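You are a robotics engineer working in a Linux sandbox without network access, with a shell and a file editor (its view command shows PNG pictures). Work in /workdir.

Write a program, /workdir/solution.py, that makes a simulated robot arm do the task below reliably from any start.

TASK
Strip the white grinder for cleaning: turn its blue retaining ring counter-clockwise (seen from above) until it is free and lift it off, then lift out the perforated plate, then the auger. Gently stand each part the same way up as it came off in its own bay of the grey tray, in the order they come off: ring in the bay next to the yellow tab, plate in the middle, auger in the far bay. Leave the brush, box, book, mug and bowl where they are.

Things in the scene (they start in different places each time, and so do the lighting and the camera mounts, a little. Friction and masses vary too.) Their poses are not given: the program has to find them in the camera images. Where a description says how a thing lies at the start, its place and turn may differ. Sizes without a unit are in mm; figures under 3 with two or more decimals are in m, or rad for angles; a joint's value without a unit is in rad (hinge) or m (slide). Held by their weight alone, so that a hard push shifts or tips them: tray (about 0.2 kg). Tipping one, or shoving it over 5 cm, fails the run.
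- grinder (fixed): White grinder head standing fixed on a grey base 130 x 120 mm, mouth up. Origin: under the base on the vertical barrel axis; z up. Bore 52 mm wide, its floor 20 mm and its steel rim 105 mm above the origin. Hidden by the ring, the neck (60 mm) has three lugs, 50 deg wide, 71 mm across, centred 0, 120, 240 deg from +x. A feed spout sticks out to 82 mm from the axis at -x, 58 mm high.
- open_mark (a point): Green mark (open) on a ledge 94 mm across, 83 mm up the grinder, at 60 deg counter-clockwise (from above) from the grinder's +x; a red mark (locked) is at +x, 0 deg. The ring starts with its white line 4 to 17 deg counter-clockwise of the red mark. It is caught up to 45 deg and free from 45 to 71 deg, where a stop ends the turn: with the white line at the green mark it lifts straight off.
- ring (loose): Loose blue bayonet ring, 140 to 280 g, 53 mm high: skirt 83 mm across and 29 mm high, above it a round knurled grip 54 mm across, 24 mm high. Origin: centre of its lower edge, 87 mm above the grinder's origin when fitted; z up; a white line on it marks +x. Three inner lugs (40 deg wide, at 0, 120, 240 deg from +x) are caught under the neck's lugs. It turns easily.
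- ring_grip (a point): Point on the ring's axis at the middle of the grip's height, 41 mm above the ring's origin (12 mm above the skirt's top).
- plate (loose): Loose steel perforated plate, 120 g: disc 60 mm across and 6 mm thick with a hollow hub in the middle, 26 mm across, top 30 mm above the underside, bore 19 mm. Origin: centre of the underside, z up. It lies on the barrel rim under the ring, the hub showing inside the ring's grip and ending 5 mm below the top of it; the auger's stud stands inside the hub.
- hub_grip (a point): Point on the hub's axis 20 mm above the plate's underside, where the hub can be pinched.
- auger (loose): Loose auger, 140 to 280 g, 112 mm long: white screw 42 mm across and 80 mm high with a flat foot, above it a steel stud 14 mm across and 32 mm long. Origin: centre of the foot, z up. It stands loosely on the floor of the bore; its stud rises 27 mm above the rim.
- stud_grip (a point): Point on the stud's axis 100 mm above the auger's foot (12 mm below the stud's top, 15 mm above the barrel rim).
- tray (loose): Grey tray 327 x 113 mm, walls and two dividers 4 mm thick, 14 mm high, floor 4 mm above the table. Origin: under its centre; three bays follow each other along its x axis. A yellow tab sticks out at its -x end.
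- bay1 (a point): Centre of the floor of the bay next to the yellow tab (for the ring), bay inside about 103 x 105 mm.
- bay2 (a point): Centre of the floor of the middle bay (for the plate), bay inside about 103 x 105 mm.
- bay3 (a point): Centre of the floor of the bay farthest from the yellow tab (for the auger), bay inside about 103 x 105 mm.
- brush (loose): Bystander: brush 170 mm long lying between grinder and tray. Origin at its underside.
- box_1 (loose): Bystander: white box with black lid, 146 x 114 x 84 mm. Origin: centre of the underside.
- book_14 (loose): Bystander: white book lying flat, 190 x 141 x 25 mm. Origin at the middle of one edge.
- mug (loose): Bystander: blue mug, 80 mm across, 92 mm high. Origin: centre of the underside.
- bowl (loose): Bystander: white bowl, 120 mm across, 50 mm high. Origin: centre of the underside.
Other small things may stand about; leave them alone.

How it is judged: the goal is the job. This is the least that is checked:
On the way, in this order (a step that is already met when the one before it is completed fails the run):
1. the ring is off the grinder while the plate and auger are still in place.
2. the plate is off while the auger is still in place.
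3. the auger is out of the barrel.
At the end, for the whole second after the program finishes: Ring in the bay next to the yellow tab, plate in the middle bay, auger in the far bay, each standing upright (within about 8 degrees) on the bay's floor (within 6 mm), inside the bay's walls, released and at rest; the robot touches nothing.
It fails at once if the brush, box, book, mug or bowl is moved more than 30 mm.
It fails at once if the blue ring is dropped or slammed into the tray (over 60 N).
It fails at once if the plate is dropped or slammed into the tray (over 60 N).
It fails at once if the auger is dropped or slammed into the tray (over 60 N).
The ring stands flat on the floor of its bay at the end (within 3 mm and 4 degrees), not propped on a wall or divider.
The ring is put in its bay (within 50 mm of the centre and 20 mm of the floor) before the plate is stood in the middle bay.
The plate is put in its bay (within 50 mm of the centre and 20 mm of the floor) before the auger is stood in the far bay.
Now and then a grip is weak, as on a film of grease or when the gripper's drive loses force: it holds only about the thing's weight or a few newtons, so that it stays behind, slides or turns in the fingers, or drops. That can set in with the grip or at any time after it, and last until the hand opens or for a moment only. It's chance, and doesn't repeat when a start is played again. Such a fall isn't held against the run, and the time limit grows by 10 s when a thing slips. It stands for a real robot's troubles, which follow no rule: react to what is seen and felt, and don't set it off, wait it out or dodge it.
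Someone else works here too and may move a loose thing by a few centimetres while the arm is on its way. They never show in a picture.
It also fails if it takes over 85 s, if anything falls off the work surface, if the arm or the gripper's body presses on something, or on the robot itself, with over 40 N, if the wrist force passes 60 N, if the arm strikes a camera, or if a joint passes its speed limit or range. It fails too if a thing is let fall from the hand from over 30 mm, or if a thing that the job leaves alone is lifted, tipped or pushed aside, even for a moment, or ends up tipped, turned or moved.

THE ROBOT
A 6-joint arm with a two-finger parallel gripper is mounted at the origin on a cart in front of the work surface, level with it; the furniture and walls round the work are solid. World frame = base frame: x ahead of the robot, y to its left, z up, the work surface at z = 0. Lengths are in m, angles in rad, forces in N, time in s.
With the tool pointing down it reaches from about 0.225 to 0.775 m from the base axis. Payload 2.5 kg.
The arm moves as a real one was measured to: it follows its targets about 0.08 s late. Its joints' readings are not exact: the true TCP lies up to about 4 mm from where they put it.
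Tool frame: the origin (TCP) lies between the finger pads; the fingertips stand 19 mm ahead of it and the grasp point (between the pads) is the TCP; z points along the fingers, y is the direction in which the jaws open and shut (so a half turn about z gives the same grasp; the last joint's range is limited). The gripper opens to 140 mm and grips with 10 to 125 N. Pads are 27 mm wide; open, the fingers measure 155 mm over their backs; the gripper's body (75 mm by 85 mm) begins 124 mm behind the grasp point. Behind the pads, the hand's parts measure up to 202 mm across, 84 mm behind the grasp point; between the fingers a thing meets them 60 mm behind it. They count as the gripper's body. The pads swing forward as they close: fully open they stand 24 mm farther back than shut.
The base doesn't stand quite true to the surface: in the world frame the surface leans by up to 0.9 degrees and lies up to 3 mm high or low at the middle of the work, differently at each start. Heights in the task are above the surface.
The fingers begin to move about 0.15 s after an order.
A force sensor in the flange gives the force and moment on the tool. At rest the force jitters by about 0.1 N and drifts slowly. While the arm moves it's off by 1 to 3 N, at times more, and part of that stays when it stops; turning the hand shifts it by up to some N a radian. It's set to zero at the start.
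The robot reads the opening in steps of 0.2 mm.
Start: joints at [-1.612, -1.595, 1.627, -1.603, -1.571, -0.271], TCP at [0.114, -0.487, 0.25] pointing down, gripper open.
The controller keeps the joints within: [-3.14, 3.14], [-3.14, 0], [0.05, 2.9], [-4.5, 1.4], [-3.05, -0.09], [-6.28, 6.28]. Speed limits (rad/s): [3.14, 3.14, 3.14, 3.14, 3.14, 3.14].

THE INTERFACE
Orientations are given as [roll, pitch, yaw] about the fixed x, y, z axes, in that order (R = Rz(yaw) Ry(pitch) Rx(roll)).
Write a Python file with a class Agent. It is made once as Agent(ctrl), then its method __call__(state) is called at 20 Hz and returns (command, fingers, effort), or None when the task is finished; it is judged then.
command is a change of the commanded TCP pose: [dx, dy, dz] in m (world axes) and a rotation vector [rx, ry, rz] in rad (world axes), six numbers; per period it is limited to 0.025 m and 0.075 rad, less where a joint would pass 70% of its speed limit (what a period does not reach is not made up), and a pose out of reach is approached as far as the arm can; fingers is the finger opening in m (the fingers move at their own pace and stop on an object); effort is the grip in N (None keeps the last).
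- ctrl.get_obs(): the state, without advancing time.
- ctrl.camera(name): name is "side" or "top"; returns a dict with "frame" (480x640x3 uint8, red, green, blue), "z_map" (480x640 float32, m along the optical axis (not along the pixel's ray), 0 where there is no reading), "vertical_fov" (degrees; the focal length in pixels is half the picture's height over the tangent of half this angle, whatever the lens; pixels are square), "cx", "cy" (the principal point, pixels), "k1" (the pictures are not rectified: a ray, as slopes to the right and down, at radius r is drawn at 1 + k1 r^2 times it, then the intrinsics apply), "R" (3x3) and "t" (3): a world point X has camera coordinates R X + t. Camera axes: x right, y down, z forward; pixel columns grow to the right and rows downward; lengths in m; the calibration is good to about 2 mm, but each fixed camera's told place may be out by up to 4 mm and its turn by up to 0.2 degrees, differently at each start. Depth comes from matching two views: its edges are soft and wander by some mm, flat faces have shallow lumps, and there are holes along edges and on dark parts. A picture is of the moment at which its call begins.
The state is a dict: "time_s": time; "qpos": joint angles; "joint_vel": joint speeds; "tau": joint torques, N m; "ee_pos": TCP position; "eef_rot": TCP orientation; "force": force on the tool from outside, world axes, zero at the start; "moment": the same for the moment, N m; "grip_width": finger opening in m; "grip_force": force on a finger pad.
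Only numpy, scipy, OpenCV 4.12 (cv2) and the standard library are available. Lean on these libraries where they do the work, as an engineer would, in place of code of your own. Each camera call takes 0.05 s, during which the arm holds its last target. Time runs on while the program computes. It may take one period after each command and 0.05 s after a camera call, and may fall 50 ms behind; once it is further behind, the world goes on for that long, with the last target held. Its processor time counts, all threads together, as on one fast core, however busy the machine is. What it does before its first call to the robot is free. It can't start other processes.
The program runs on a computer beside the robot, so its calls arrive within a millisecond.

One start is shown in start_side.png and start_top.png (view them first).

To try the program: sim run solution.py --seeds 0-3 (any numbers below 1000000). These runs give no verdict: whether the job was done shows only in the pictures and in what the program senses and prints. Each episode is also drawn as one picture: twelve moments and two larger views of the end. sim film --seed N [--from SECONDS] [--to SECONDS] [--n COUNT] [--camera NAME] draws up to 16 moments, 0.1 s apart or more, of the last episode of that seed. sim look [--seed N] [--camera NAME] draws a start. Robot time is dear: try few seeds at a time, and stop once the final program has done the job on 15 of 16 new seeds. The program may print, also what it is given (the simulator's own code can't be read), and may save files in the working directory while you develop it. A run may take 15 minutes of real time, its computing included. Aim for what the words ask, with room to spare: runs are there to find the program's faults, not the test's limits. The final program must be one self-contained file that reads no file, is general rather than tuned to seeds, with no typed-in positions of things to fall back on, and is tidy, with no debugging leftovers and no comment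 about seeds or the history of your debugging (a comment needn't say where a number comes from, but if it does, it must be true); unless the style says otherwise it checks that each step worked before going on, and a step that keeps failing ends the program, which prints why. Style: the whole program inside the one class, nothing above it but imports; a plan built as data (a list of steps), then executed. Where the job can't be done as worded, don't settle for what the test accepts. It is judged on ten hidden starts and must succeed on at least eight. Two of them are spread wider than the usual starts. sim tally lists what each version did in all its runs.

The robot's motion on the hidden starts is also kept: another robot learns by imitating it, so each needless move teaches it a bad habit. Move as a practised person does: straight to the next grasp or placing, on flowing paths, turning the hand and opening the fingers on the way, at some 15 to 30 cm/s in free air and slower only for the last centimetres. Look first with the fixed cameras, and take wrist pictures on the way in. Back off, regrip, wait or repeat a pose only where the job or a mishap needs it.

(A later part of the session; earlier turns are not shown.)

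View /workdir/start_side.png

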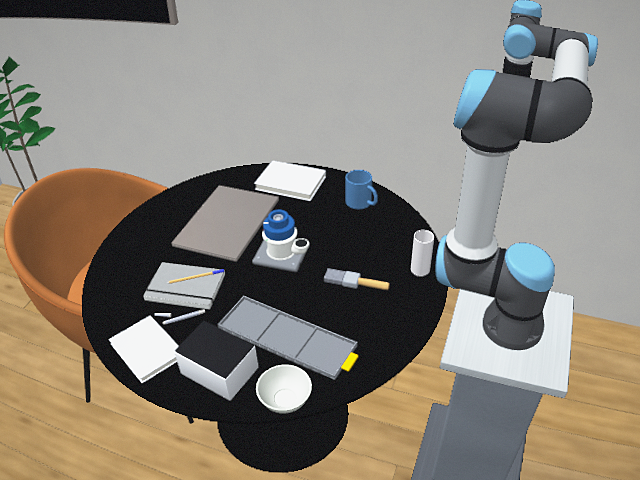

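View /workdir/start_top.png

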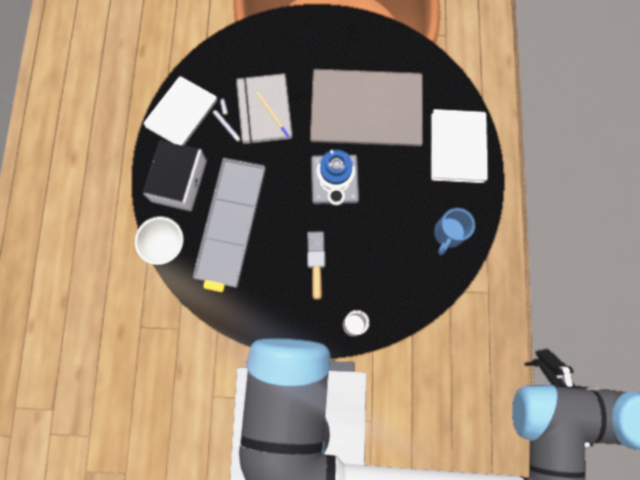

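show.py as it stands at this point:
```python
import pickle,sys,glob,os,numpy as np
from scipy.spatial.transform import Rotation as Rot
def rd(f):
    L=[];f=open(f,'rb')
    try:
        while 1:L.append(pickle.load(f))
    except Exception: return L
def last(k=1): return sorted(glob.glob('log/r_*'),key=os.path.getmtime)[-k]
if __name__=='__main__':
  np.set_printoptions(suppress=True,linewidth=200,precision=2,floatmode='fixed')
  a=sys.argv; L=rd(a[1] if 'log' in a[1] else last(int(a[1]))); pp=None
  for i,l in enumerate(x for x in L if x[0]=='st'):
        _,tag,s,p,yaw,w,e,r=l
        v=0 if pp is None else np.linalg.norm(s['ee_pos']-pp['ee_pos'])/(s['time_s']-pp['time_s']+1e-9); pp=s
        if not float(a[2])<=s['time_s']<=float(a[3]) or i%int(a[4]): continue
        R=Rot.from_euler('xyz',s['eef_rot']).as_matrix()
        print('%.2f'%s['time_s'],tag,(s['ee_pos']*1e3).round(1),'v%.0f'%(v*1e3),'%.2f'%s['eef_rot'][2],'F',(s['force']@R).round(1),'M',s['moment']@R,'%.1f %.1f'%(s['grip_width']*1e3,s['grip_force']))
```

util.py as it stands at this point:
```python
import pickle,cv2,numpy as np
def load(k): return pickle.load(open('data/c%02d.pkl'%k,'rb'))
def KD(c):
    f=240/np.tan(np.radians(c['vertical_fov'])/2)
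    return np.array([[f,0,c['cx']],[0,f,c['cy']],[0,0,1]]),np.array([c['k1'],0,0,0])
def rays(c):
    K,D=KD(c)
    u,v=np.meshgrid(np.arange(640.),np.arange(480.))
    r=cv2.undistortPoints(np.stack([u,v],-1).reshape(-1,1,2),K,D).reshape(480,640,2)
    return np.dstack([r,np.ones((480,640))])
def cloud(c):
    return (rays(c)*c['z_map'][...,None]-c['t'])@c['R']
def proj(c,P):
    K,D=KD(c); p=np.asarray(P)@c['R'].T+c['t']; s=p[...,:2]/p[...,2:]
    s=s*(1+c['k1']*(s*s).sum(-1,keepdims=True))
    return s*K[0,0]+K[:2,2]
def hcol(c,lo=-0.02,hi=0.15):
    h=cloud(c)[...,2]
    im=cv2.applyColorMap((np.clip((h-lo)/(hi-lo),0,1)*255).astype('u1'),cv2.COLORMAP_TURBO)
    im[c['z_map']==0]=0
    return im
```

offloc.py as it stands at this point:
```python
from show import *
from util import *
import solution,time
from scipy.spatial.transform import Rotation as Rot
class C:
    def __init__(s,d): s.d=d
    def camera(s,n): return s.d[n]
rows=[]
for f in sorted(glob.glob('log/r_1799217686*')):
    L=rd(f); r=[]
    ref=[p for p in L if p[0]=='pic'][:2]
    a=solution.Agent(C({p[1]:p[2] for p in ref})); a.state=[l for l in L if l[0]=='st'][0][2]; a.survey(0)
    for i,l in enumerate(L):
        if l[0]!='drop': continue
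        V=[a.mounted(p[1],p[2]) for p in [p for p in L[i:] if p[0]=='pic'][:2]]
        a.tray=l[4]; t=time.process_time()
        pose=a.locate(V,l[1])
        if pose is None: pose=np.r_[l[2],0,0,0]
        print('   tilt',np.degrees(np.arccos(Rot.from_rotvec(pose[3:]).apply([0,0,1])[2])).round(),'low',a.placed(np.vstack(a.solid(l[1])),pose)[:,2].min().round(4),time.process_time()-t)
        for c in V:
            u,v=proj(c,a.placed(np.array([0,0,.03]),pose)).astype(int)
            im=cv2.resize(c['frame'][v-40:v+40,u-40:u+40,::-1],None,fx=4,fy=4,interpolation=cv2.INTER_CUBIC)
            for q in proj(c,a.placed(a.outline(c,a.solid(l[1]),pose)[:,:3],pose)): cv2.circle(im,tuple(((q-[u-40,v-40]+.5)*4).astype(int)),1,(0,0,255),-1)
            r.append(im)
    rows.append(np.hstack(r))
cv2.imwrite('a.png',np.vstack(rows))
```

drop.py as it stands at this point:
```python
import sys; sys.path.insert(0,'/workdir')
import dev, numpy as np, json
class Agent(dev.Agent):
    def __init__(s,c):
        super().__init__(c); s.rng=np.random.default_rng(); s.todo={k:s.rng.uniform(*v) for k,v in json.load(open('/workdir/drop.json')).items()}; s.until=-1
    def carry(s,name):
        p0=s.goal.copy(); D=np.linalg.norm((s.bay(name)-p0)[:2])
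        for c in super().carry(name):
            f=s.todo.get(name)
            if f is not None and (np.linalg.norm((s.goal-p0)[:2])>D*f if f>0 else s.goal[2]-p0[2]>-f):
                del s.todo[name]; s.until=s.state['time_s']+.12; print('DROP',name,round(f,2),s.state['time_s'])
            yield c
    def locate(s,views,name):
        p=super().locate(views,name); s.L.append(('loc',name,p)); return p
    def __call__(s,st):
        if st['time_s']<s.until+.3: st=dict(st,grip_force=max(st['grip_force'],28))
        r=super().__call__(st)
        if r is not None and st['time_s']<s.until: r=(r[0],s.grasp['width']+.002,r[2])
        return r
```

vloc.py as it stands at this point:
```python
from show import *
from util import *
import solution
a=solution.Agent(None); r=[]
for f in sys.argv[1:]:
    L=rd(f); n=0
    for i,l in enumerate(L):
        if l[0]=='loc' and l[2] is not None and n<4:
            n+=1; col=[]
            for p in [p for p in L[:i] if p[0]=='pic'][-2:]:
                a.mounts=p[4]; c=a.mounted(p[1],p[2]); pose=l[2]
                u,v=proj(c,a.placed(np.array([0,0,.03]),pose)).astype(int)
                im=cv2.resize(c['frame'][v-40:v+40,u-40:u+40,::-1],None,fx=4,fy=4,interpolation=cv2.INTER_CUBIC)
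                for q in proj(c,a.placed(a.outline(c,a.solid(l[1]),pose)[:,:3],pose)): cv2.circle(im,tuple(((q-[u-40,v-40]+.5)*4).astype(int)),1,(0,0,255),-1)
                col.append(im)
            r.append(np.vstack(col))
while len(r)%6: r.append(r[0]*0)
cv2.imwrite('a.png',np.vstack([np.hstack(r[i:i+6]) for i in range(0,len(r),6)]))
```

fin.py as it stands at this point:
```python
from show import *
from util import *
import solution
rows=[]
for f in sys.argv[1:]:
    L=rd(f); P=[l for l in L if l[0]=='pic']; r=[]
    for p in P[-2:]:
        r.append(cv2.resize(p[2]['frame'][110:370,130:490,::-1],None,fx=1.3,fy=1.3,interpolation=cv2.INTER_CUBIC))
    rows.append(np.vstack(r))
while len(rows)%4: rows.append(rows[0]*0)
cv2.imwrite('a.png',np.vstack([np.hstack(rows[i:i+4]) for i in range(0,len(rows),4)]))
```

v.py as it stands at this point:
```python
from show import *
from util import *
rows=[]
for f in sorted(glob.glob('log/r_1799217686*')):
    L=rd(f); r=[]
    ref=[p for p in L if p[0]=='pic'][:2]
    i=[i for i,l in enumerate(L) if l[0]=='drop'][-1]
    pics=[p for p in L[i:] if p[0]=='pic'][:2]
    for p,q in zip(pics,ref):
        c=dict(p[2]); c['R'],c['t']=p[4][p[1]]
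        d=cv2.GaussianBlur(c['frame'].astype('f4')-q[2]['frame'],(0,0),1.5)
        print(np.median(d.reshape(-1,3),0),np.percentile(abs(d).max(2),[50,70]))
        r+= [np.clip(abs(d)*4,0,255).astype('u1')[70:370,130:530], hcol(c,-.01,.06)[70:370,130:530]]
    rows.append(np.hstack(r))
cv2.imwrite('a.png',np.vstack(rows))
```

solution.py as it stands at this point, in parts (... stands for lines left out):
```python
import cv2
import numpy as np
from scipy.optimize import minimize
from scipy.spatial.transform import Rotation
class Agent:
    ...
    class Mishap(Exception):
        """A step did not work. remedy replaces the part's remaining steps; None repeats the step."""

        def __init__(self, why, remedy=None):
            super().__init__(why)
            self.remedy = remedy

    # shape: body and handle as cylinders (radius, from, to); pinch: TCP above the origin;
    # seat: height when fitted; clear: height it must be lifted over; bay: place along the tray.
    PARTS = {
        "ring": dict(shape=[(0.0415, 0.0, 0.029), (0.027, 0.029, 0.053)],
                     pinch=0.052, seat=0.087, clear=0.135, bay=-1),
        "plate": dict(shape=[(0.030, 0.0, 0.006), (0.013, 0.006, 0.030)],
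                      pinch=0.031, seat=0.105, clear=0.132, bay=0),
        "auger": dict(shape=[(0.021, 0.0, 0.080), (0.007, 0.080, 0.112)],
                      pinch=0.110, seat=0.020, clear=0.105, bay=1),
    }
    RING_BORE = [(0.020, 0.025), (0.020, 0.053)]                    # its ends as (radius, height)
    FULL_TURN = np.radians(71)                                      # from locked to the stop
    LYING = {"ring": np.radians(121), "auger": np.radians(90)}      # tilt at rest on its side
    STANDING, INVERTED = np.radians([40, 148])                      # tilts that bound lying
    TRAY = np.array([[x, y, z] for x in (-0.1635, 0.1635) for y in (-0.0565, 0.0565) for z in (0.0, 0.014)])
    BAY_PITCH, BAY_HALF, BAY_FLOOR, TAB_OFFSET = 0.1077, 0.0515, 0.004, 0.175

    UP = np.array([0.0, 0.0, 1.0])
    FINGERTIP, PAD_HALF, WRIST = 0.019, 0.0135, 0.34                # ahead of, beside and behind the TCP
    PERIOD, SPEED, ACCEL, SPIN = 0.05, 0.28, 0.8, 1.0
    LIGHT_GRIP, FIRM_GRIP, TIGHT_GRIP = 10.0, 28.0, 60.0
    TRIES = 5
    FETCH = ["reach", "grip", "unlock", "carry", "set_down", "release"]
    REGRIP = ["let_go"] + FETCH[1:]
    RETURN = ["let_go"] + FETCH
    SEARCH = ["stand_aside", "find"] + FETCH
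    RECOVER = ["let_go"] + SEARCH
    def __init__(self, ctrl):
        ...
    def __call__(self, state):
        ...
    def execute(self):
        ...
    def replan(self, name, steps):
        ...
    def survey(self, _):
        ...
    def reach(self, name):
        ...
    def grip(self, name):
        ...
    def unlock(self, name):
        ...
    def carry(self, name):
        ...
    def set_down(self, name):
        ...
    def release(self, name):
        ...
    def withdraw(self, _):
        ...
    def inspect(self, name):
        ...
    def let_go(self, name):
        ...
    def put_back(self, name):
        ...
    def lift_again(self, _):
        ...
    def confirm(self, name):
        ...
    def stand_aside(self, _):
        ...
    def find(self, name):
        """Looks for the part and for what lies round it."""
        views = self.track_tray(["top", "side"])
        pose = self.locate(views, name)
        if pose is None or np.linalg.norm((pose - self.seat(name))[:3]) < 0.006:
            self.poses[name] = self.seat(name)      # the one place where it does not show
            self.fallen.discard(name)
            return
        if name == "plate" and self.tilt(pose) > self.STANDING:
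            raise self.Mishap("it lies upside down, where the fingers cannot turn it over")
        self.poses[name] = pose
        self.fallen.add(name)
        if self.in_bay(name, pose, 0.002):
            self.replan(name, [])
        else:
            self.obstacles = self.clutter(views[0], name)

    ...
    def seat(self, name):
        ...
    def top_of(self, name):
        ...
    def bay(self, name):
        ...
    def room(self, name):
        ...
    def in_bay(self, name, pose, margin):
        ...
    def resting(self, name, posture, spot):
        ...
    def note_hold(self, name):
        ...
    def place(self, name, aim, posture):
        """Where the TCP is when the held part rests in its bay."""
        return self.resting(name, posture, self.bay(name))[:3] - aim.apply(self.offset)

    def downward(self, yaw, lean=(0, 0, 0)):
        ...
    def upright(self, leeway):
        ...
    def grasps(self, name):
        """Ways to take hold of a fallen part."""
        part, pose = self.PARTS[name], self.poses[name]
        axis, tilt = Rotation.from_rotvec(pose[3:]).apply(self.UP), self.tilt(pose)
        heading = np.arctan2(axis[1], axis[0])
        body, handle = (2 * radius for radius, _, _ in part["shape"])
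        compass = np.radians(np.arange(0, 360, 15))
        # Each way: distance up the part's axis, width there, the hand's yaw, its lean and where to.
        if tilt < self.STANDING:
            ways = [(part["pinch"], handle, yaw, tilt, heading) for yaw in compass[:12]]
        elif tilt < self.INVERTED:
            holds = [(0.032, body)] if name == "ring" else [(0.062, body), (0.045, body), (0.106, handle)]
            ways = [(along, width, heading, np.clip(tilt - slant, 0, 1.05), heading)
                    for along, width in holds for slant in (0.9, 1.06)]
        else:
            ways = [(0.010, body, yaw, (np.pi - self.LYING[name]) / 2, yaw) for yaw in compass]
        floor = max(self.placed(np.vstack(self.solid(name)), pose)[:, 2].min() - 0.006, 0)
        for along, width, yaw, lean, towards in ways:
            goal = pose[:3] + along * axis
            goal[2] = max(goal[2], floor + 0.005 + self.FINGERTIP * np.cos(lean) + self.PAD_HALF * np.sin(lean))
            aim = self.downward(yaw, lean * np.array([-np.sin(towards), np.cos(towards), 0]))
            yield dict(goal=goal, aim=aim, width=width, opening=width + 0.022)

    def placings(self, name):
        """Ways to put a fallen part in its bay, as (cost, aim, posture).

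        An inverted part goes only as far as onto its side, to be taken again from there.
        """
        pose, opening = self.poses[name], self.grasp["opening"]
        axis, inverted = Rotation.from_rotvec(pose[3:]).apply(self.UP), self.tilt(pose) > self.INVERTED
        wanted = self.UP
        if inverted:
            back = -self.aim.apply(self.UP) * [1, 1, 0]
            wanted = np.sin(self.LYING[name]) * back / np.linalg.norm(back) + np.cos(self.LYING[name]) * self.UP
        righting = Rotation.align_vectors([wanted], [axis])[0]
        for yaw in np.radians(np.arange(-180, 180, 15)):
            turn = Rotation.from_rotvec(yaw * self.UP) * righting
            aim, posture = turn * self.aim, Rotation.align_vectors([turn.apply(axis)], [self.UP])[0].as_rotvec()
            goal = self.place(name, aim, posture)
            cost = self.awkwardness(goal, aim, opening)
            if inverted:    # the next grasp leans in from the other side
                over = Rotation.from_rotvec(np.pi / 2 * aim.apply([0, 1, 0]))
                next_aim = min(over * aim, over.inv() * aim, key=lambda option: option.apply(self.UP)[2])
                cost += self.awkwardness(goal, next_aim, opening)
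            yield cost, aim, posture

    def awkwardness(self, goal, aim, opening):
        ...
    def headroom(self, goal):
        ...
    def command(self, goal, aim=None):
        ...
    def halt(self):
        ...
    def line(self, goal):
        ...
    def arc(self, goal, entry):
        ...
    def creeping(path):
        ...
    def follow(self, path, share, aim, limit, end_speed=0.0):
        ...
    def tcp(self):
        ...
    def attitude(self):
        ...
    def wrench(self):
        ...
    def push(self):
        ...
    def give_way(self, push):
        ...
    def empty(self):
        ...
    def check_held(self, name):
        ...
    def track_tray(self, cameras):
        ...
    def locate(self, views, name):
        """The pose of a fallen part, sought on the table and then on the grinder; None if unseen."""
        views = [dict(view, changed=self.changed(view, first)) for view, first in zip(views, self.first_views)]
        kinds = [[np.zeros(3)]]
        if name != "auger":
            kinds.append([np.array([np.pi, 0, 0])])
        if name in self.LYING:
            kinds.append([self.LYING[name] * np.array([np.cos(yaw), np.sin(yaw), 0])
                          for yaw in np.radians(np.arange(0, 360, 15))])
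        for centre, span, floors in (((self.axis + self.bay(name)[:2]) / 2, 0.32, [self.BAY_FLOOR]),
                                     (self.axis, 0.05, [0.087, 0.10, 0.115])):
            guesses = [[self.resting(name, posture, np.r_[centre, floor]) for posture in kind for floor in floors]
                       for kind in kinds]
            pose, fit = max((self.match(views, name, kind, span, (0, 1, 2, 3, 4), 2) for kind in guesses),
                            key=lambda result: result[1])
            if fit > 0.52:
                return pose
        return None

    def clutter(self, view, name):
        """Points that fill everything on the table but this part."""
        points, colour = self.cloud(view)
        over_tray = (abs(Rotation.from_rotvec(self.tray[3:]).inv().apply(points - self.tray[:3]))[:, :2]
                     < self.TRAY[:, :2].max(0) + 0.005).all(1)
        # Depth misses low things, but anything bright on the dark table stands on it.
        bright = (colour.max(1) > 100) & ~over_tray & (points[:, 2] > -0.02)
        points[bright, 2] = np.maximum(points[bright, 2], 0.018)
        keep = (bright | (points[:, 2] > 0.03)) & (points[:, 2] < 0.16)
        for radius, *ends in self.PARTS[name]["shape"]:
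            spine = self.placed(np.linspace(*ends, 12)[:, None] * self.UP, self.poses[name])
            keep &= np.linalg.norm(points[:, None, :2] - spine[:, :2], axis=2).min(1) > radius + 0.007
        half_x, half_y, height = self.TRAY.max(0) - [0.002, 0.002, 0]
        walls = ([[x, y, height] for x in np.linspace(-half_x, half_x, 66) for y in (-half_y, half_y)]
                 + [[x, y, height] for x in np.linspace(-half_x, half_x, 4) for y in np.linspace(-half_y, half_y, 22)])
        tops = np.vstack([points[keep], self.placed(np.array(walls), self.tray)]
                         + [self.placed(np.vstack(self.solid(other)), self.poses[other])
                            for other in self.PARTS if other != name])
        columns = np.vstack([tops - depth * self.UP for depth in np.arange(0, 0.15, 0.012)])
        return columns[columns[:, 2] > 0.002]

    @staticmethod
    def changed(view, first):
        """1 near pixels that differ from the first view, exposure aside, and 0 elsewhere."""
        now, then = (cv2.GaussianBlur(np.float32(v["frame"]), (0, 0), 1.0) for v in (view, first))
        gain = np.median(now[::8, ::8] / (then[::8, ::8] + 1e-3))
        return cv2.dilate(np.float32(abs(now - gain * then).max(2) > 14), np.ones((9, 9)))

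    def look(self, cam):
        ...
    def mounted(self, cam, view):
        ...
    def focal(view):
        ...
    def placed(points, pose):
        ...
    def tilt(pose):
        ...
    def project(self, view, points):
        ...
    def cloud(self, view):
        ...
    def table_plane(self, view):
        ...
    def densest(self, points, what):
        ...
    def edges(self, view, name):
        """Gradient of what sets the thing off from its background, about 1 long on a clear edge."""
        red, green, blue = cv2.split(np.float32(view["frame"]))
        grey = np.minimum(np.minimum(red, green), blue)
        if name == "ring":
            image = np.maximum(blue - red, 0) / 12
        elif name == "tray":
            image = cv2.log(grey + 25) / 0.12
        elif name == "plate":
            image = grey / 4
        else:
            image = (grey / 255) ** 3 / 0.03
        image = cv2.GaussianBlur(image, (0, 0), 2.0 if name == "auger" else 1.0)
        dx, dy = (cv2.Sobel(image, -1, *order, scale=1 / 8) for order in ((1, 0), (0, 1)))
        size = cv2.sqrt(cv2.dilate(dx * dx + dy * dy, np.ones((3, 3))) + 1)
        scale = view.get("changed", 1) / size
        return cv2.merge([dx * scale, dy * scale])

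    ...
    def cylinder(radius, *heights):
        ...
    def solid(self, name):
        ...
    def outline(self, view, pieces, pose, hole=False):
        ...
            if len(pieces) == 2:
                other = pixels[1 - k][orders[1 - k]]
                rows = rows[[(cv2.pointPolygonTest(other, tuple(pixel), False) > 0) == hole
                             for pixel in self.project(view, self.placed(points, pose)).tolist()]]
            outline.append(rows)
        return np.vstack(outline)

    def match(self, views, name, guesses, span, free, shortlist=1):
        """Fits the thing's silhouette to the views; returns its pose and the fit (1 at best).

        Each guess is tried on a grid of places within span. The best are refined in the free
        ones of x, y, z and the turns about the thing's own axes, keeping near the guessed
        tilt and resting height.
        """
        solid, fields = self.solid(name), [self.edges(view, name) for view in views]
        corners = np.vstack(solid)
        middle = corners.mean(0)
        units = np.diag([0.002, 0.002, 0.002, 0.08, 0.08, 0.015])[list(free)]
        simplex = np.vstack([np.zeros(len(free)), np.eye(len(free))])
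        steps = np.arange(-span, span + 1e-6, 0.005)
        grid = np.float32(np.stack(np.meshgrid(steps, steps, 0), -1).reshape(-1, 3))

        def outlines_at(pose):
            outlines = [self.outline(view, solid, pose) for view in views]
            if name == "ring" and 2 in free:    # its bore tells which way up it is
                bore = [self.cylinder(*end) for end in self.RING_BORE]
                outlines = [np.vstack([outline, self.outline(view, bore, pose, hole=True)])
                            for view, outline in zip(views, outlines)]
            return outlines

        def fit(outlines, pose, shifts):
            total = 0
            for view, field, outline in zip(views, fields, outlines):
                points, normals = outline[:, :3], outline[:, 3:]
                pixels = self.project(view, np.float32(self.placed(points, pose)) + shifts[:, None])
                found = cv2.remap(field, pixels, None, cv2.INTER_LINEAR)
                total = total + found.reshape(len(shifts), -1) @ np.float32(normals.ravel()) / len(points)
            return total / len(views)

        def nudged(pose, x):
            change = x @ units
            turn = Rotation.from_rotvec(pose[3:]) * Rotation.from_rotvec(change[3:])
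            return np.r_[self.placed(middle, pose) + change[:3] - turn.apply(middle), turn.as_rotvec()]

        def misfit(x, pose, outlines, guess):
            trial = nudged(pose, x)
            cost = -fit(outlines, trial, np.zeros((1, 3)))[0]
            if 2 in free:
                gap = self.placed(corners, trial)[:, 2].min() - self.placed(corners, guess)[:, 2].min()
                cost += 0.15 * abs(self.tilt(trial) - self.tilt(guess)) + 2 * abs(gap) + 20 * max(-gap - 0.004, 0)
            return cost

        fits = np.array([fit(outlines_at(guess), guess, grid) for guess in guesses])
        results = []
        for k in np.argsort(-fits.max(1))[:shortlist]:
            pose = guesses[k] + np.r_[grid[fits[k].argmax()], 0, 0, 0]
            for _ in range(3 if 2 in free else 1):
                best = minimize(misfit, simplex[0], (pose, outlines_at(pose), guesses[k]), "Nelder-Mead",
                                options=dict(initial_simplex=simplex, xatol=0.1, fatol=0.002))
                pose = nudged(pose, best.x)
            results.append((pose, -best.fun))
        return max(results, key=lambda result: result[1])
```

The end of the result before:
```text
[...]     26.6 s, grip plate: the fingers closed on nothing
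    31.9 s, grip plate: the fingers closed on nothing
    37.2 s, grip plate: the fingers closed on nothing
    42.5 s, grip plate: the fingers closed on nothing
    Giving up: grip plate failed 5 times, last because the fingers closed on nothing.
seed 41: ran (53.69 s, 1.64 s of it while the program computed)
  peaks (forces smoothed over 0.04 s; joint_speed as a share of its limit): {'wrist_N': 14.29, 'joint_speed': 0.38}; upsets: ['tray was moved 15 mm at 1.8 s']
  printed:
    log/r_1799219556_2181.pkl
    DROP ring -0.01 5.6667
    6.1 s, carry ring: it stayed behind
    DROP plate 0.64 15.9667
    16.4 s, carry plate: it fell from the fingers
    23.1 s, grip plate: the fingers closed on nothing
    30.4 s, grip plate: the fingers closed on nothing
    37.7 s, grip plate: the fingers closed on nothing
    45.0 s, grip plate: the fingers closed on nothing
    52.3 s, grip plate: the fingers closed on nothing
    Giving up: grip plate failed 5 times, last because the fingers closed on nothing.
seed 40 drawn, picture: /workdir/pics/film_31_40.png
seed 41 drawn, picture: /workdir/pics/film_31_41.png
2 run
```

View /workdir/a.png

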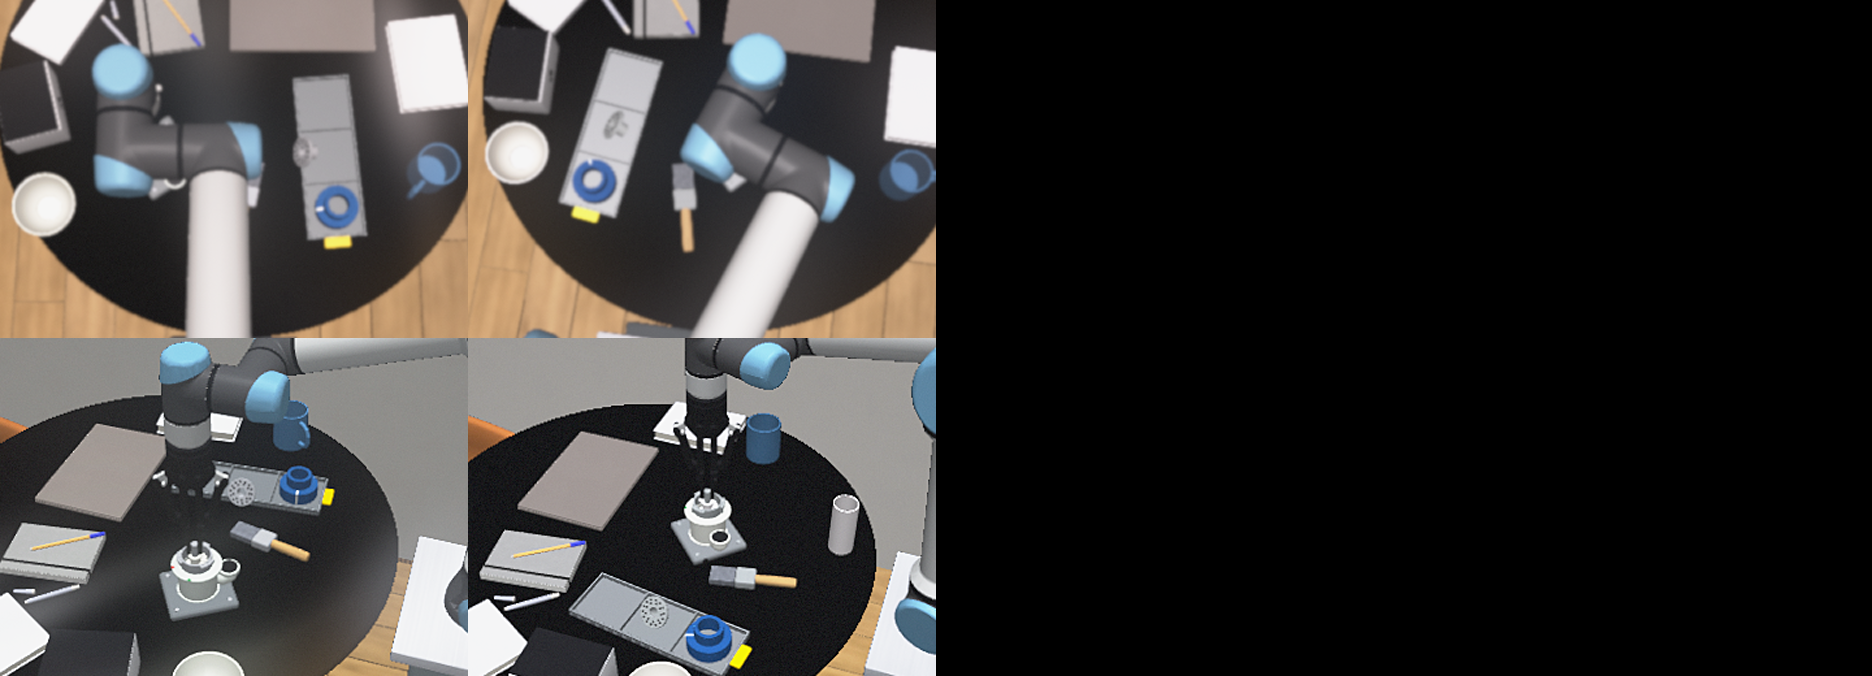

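```bash
cd /workdir; python3 - <<'E'
s=open('solution.py').read()
def rep(a,b):
    global s
    assert s.count(a)==1,(s.count(a),a)
    s=s.replace(a,b)
rep('''    LYING = {"ring": np.radians(121), "auger": np.radians(90)}      # tilt at rest on its side
''','')
rep('''    # seat: height when fitted; clear: height it must be lifted over; bay: place along the tray.
''','''    # seat: height when fitted; clear: height it must be lifted over; bay: place along the tray;
    # lying: tilt at rest on its side; holds: where to take it then, as (height on its axis, width).
''')
rep('bay=-1),','bay=-1,\n                     lying=np.radians(121), holds=[(0.032, 0.083)]),')
rep('bay=0),','bay=0,\n                      lying=np.radians(125), holds=[(0.010, 0.060)]),')
rep('bay=1),','bay=1,\n                      lying=np.radians(90), holds=[(0.062, 0.042), (0.045, 0.042), (0.106, 0.014)]),')
rep('''            holds = [(0.032, body)] if name == "ring" else [(0.062, body), (0.045, body), (0.106, handle)]
''','')
rep('in holds for','in part["holds"] for')
rep('(np.pi - self.LYING[name]) / 2','(np.pi - part["lying"]) / 2')
rep('''            back = -self.aim.apply(self.UP) * [1, 1, 0]
            wanted = np.sin(self.LYING[name]) * back / np.linalg.norm(back) + np.cos(self.LYING[name]) * self.UP''','''            back, lying = -self.aim.apply(self.UP) * [1, 1, 0], self.PARTS[name]["lying"]
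            wanted = np.sin(lying) * back / np.linalg.norm(back) + np.cos(lying) * self.UP''')
rep('''        kinds = [[np.zeros(3)]]
''','''        kinds = [[np.zeros(3)], [self.PARTS[name]["lying"] * np.array([np.cos(yaw), np.sin(yaw), 0])
                                 for yaw in np.radians(np.arange(0, 360, 15))]]
''')
rep('''        if name in self.LYING:
            kinds.append([self.LYING[name] * np.array([np.cos(yaw), np.sin(yaw), 0])
                          for yaw in np.radians(np.arange(0, 360, 15))])
''','')
rep('''        if name == "plate" and self.tilt(pose) > self.STANDING:
            raise self.Mishap("it lies upside down, where the fingers cannot turn it over")
''','')
rep('''            goal = pose[:3] + along * axis
            goal[2] = max(goal[2], floor + 0.005 + self.FINGERTIP * np.cos(lean) + self.PAD_HALF * np.sin(lean))
            aim = self.downward(yaw, lean * np.array([-np.sin(towards), np.cos(towards), 0]))
''','''            aim = self.downward(yaw, lean * np.array([-np.sin(towards), np.cos(towards), 0]))
            goal = self.above(pose[:3] + along * axis, aim, floor + 0.005)
''')
rep('''        """Where the TCP is when the held part rests in its bay."""
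        return self.resting(name, posture, self.bay(name))[:3] - aim.apply(self.offset)
''','''        """Where the TCP is when the held part, or else the fingers, rest on the floor of its bay."""
        return self.above(self.resting(name, posture, self.bay(name))[:3] - aim.apply(self.offset), aim, self.BAY_FLOOR)

    def above(self, goal, aim, floor):
        """goal, raised if need be to keep the corners of the pads above floor."""
        drop = abs(aim.as_matrix()[2]) @ [self.PAD_HALF, 0, self.FINGERTIP]
        return np.r_[goal[:2], max(goal[2], floor + drop)]
''')
rep('''                total = total + found.reshape(len(shifts), -1) @ np.float32(normals.ravel()) / len(points)
''','''                across = found[..., 0] * np.float32(normals[:, 0]) + found[..., 1] * np.float32(normals[:, 1])
                if name == "plate":     # steel shows lighter or darker than the tray as it faces the light
                    across = np.maximum(across, -NEG * across)
                total = total + across.mean(1)
''')
open('solution.py','w').write(s)
E
cat > offpl.py <<'E'
from show import *
from util import *
import solution
class C:
    def __init__(s,d): s.d=d
    def camera(s,n): return s.d[n]
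class A(solution.Agent):
    f=[]
    def match(s,*a):
        r=super().match(*a); s.f.append(round(float(r[1]),2)); return r
S=[]
for f in ['log/r_1799219556_2182.pkl','log/r_1799219556_2181.pkl']+sorted(glob.glob('log/r_1799218462*')+glob.glob('log/r_1799217686*'))+['log/r_1799218564_1852.pkl']:
    L=rd(f); ref=[p for p in L if p[0]=='pic'][:2]
    a=A(C({p[1]:p[2] for p in ref})); a.state=[l for l in L if l[0]=='st'][0][2]; a.survey(0)
    for i,l in enumerate(L):
        if l[0] in('loc','drop') and l[1]=='plate':
            P=[p for p in L[:i] if p[0]=='pic'][-2:] if l[0]=='loc' else [p for p in L[i:] if p[0]=='pic'][:2]
            V=[a.mounted(p[1],p[2]) for p in P]; a.ctrl=C({p[1]:p[2] for p in P}); a.track_tray(['top','side']); S.append((a,V)); break
for neg in map(float,sys.argv[1:]):
    solution.NEG=neg; r=[]
    for a,V in S:
        a.f=[]; pose=a.locate(V,'plate'); print(neg,a.f,None if pose is None else (pose[:3].round(3),np.degrees(a.tilt(pose)).round()))
        if pose is None: pose=a.seat('plate')
        col=[]
        for c in V:
            u,v=np.clip(proj(c,pose[:3]).astype(int),25,450)
            im=cv2.resize(c['frame'][v-25:v+25,u-25:u+25,::-1],None,fx=6,fy=6,interpolation=cv2.INTER_CUBIC)
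            for q in proj(c,a.placed(a.outline(c,a.solid('plate'),pose)[:,:3],pose)): cv2.circle(im,tuple(((q-[u-25,v-25]+.5)*6).astype(int)),1,(0,0,255),-1)
            col.append(im)
        r.append(np.vstack(col))
while len(r)%5: r.append(r[0]*0)
cv2.imwrite('a.png',np.vstack([np.hstack(r[i:i+5]) for i in range(0,len(r),5)]))
E
OMP_NUM_THREADS=1 python3 offpl.py -1 1 0.7
```

View /workdir/a.png

```text
-1.0 [0.32, 0.33, 0.32, 0.4, 0.38, 0.38] None
-1.0 [0.36, 0.53, 0.36] (array([ 0.532, -0.142,  0.032]), np.float64(125.0))
-1.0 [0.65, 0.44, 0.5] (array([ 0.52 , -0.277,  0.009]), np.float64(5.0))
-1.0 [0.68, 0.51, 0.49] (array([ 0.478, -0.076,  0.001]), np.float64(0.0))
-1.0 [0.78, 0.47, 0.4] (array([0.516, 0.032, 0.001]), np.float64(2.0))
-1.0 [0.89, 0.45, 0.47] (array([0.532, 0.104, 0.   ]), np.float64(0.0))
-1.0 [0.8, 0.53, 0.54] (array([0.534, 0.131, 0.008]), np.float64(16.0))
-1.0 [0.87, 0.54, 0.55] (array([ 0.507, -0.212,  0.005]), np.float64(1.0))
-1.0 [0.76, 0.46, 0.46] (array([0.512, 0.139, 0.011]), np.float64(11.0))
-1.0 [0.34, 0.42, 0.33, 0.37, 0.4, 0.3] None
1.0 [0.56, 0.62, 0.55] (array([0.538, 0.191, 0.034]), np.float64(121.0))
1.0 [0.53, 0.61, 0.52] (array([ 0.531, -0.142,  0.032]), np.float64(125.0))
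1.0 [0.65, 0.54, 0.53] (array([ 0.52 , -0.277,  0.009]), np.float64(4.0))
1.0 [0.77, 0.53, 0.55] (array([ 0.478, -0.076,  0.002]), np.float64(0.0))
1.0 [0.78, 0.56, 0.54] (array([0.517, 0.031, 0.001]), np.float64(1.0))
1.0 [0.89, 0.6, 0.57] (array([0.532, 0.104, 0.   ]), np.float64(0.0))
1.0 [0.75, 0.54, 0.54] (array([0.535, 0.13 , 0.005]), np.float64(2.0))
1.0 [0.87, 0.59, 0.56] (array([ 0.507, -0.212,  0.005]), np.float64(1.0))
1.0 [0.63, 0.57, 0.59] (array([0.516, 0.141, 0.001]), np.float64(0.0))
1.0 [0.57, 0.53, 0.53] (array([ 0.401, -0.188,  0.001]), np.float64(0.0))
0.7 [0.42, 0.47, 0.45, 0.56, 0.49, 0.53] (array([ 0.532, -0.058,  0.101]), np.float64(2.0))
0.7 [0.5, 0.6, 0.47] (array([ 0.531, -0.142,  0.031]), np.float64(124.0))
0.7 [0.65, 0.46, 0.53] (array([ 0.52 , -0.277,  0.009]), np.float64(4.0))
0.7 [0.76, 0.51, 0.54] (array([ 0.478, -0.076,  0.002]), np.float64(0.0))
0.7 [0.78, 0.56, 0.51] (array([0.516, 0.032, 0.001]), np.float64(2.0))
0.7 [0.89, 0.56, 0.55] (array([0.532, 0.104, 0.   ]), np.float64(0.0))
0.7 [0.78, 0.51, 0.5] (array([0.533, 0.131, 0.009]), np.float64(15.0))
0.7 [0.87, 0.58, 0.58] (array([ 0.507, -0.212,  0.005]), np.float64(1.0))
0.7 [0.75, 0.52, 0.56] (array([0.512, 0.139, 0.011]), np.float64(11.0))
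0.7 [0.43, 0.45, 0.39, 0.56, 0.51, 0.52] (array([0.43 , 0.046, 0.105]), np.float64(1.0))
```

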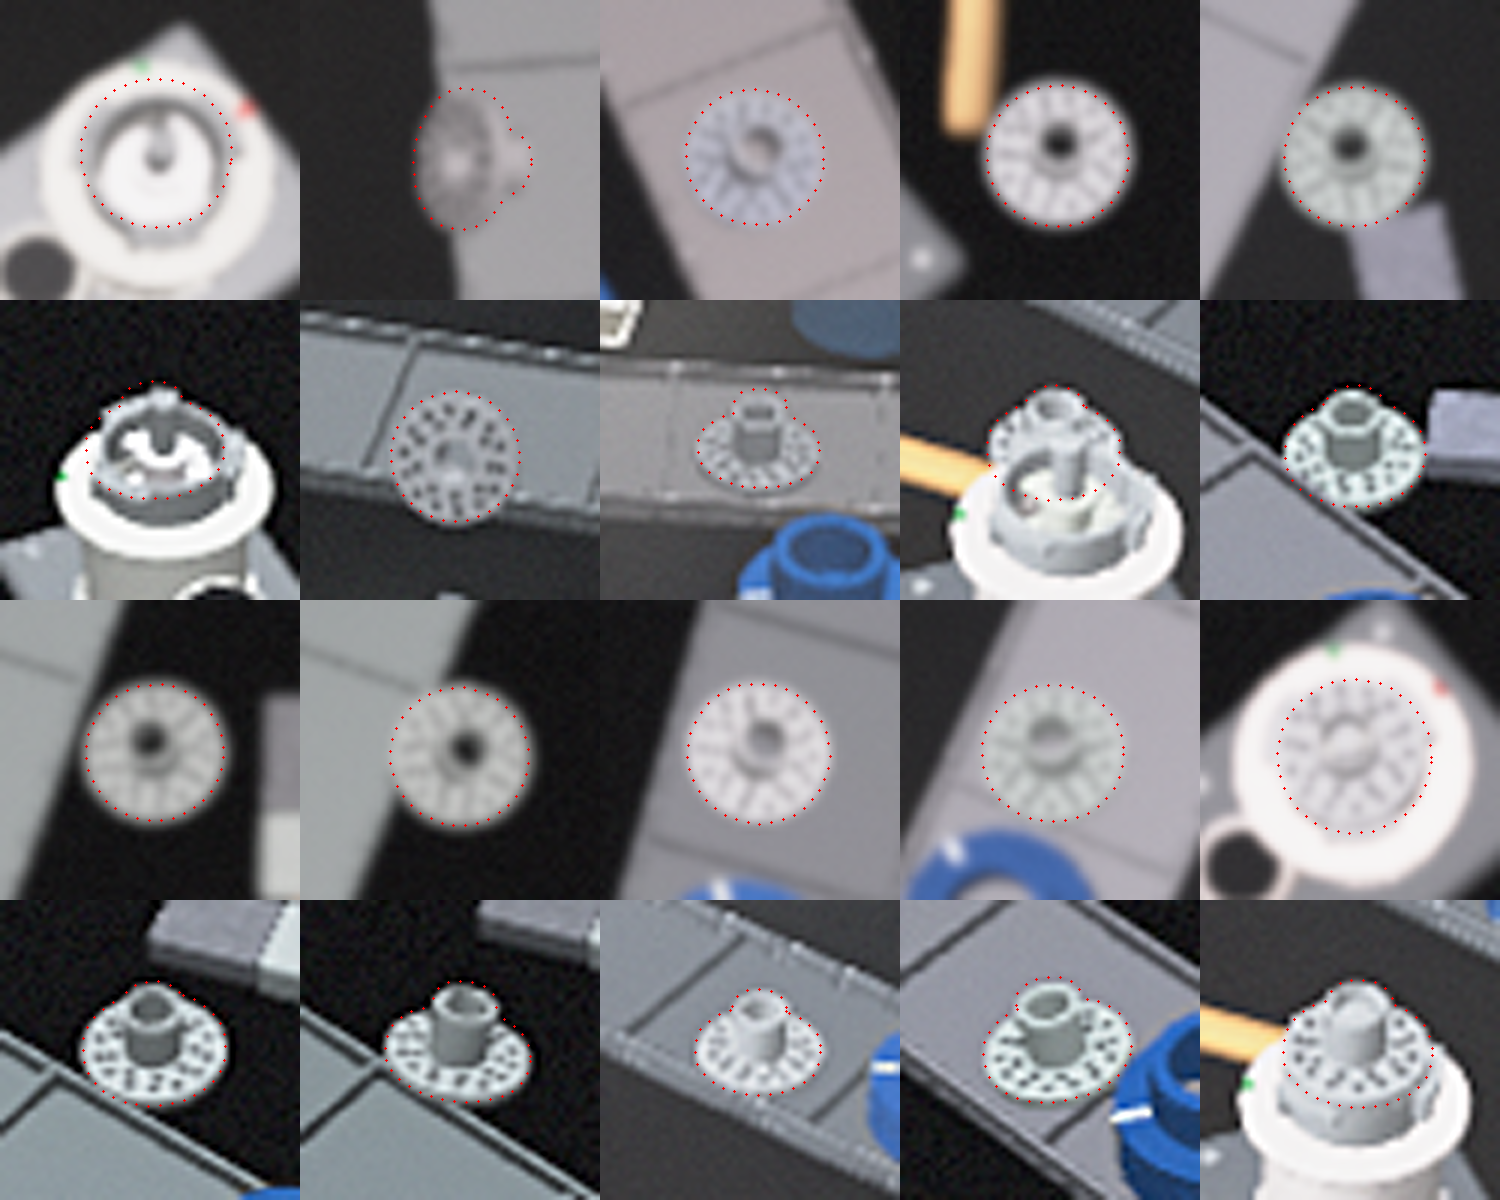

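```bash
cd /workdir; python3 - <<'E'
s=open('solution.py').read()
def rep(a,b):
    global s
    assert s.count(a)==1,(s.count(a),a)
    s=s.replace(a,b)
rep('''                if name == "plate":     # steel shows lighter or darker than the tray as it faces the light
                    across = np.maximum(across, -NEG * across)
                total = total + across.mean(1)
''','''                total = total + (abs(across) if any_shade else across).mean(1)
''')
rep('free, shortlist=1):','free, shortlist=1, any_shade=False):')
rep('''        tilt and resting height.
''','''        tilt and resting height. With any_shade the thing may be darker than its background.
''')
a=s.index('        for centre, span, floors in (((self.axis'); b=s.index('    def clutter(')
s=s[:a]+'''        table = ((self.axis + self.bay(name)[:2]) / 2, 0.32, [self.BAY_FLOOR])
        searches = [(*table, False, 0.52), (self.axis, 0.05, [0.087, 0.10, 0.115], False, 0.52)]
        if name == "plate":     # on its side, the steel can be darker than the tray
            searches[:1] = [(*table, False, 0.6), (*table, True, 0.52)]
        for centre, span, floors, any_shade, least in searches:
            guesses = [[self.resting(name, posture, np.r_[centre, floor]) for posture in kind for floor in floors]
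                       for kind in kinds]
            pose, fit = max((self.match(views, name, kind, span, (0, 1, 2, 3, 4), 2, any_shade) for kind in guesses),
                            key=lambda result: result[1])
            if fit > least:
                return pose
        return None

'''+s[b:]
rep('''        views = [dict(view, changed=self.changed(view, first)) for view, first in zip(views, self.first_views)]''','''        views = [dict(view, mask=self.changed(view, first, name)) for view, first in zip(views, self.first_views)]''')
rep('view.get("changed", 1)','view.get("mask", 1)')
rep('''    def changed(view, first):
        """1 near pixels that differ from the first view, exposure aside, and 0 elsewhere."""''','''    def changed(view, first, name):
        """1 where the part may be: near pixels that differ from the first view, exposure aside."""''')
rep('''        return cv2.dilate(np.float32(abs(now - gain * then).max(2) > 14), np.ones((9, 9)))
''','''        mask = cv2.dilate(np.float32(abs(now - gain * then).max(2) > 14), np.ones((9, 9)))
        if name != "ring":
            mask *= cv2.erode(np.float32(now[..., 2] - now[..., 0] < 50), np.ones((5, 5)))
        return mask
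''')
open('solution.py','w').write(s)
E
OMP_NUM_THREADS=1 python3 offpl.py 0; OMP_NUM_THREADS=1 python3 offloc.py
```

```text
0.0 [0.27, 0.33, 0.25, 0.41, 0.62, 0.43] (array([0.538, 0.19 , 0.033]), np.float64(123.0))
0.0 [0.38, 0.53, 0.36, 0.45, 0.61, 0.43] (array([ 0.531, -0.142,  0.032]), np.float64(125.0))
0.0 [0.65, 0.44, 0.5] (array([ 0.52 , -0.277,  0.009]), np.float64(5.0))
0.0 [0.68, 0.51, 0.49] (array([ 0.478, -0.076,  0.001]), np.float64(0.0))
0.0 [0.78, 0.47, 0.41] (array([0.516, 0.032, 0.001]), np.float64(2.0))
0.0 [0.89, 0.45, 0.47] (array([0.532, 0.104, 0.   ]), np.float64(0.0))
0.0 [0.8, 0.53, 0.54] (array([0.534, 0.131, 0.008]), np.float64(16.0))
0.0 [0.87, 0.54, 0.55] (array([ 0.507, -0.212,  0.005]), np.float64(1.0))
0.0 [0.68, 0.42, 0.44] (array([0.513, 0.139, 0.011]), np.float64(11.0))
0.0 [0.31, 0.36, 0.3, 0.39, 0.44, 0.41, 0.37, 0.4, 0.3] None
   tilt 1.0 low 0.0005 1.453808418
   tilt 4.0 low 0.0075 0.9550716079999999
   tilt 90.0 low 0.0103 1.1589792929999998
   tilt 170.0 low 0.0078 1.4839389029999994
   tilt 0.0 low 0.0014 0.9518027900000003
   tilt 0.0 low 0.151 1.4669204770000004
   tilt 177.0 low 0.0054 1.431416349000001
   tilt 1.0 low 0.0003 0.9881892069999996
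   tilt 118.0 low 0.0071 1.1934117979999996
   tilt 0.0 low 0.0036 1.4107690479999988
   tilt 0.0 low 0.0001 0.9743324470000001
   tilt 90.0 low 0.01 1.2039789350000003
```

```bash
cd /workdir; echo '{"plate":[0.59,0.595],"auger":[0.3,0.95]}' > drop.json; sim run drop.py --seeds 40; echo '{"plate":[0.638,0.642],"auger":[0.3,0.95]}' > drop.json; sim run drop.py --seeds 41; python3 vloc.py $(ls -t log/r_* | head -2); cp a.png b.png; python3 fin.py $(ls -t log/r_* | head -2)
```

View /workdir/b.png

View /workdir/a.png

```text
seed 40: stopped at 40.06 s: the force at the wrist passed 60 N (40.06 s, 3.21 s of it while the program computed)
  peaks (forces smoothed over 0.04 s; joint_speed as a share of its limit): {'wrist_N': 62.45, 'joint_speed': 0.7}
  printed:
    log/r_1799219759_2295.pkl
    DROP plate 0.59 12.1083
    12.5 s, carry plate: it fell from the fingers
    DROP auger 0.92 32.1333
    32.5 s, set_down auger: it was lost over its bay
    32.7 s, confirm auger: it is not seen standing in its bay
seed 40 drawn, picture: /workdir/pics/film_32_40.png
1 run
seed 41: stopped at 52.63 s: the force at the wrist passed 60 N (52.63 s, 3.62 s of it while the program computed)
  peaks (forces smoothed over 0.04 s; joint_speed as a share of its limit): {'wrist_N': 65.76, 'joint_speed': 0.57}; upsets: ['tray was moved 15 mm at 1.8 s']
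  printed:
    log/r_1799219823_2318.pkl
    DROP plate 0.64 13.2083
    13.6 s, carry plate: it fell from the fingers
    DROP auger 0.62 28.1667
    28.5 s, carry auger: it fell from the fingers
    41.7 s, confirm auger: it is not seen standing in its bay
seed 41 drawn, picture: /workdir/pics/film_33_41.png
1 run
```

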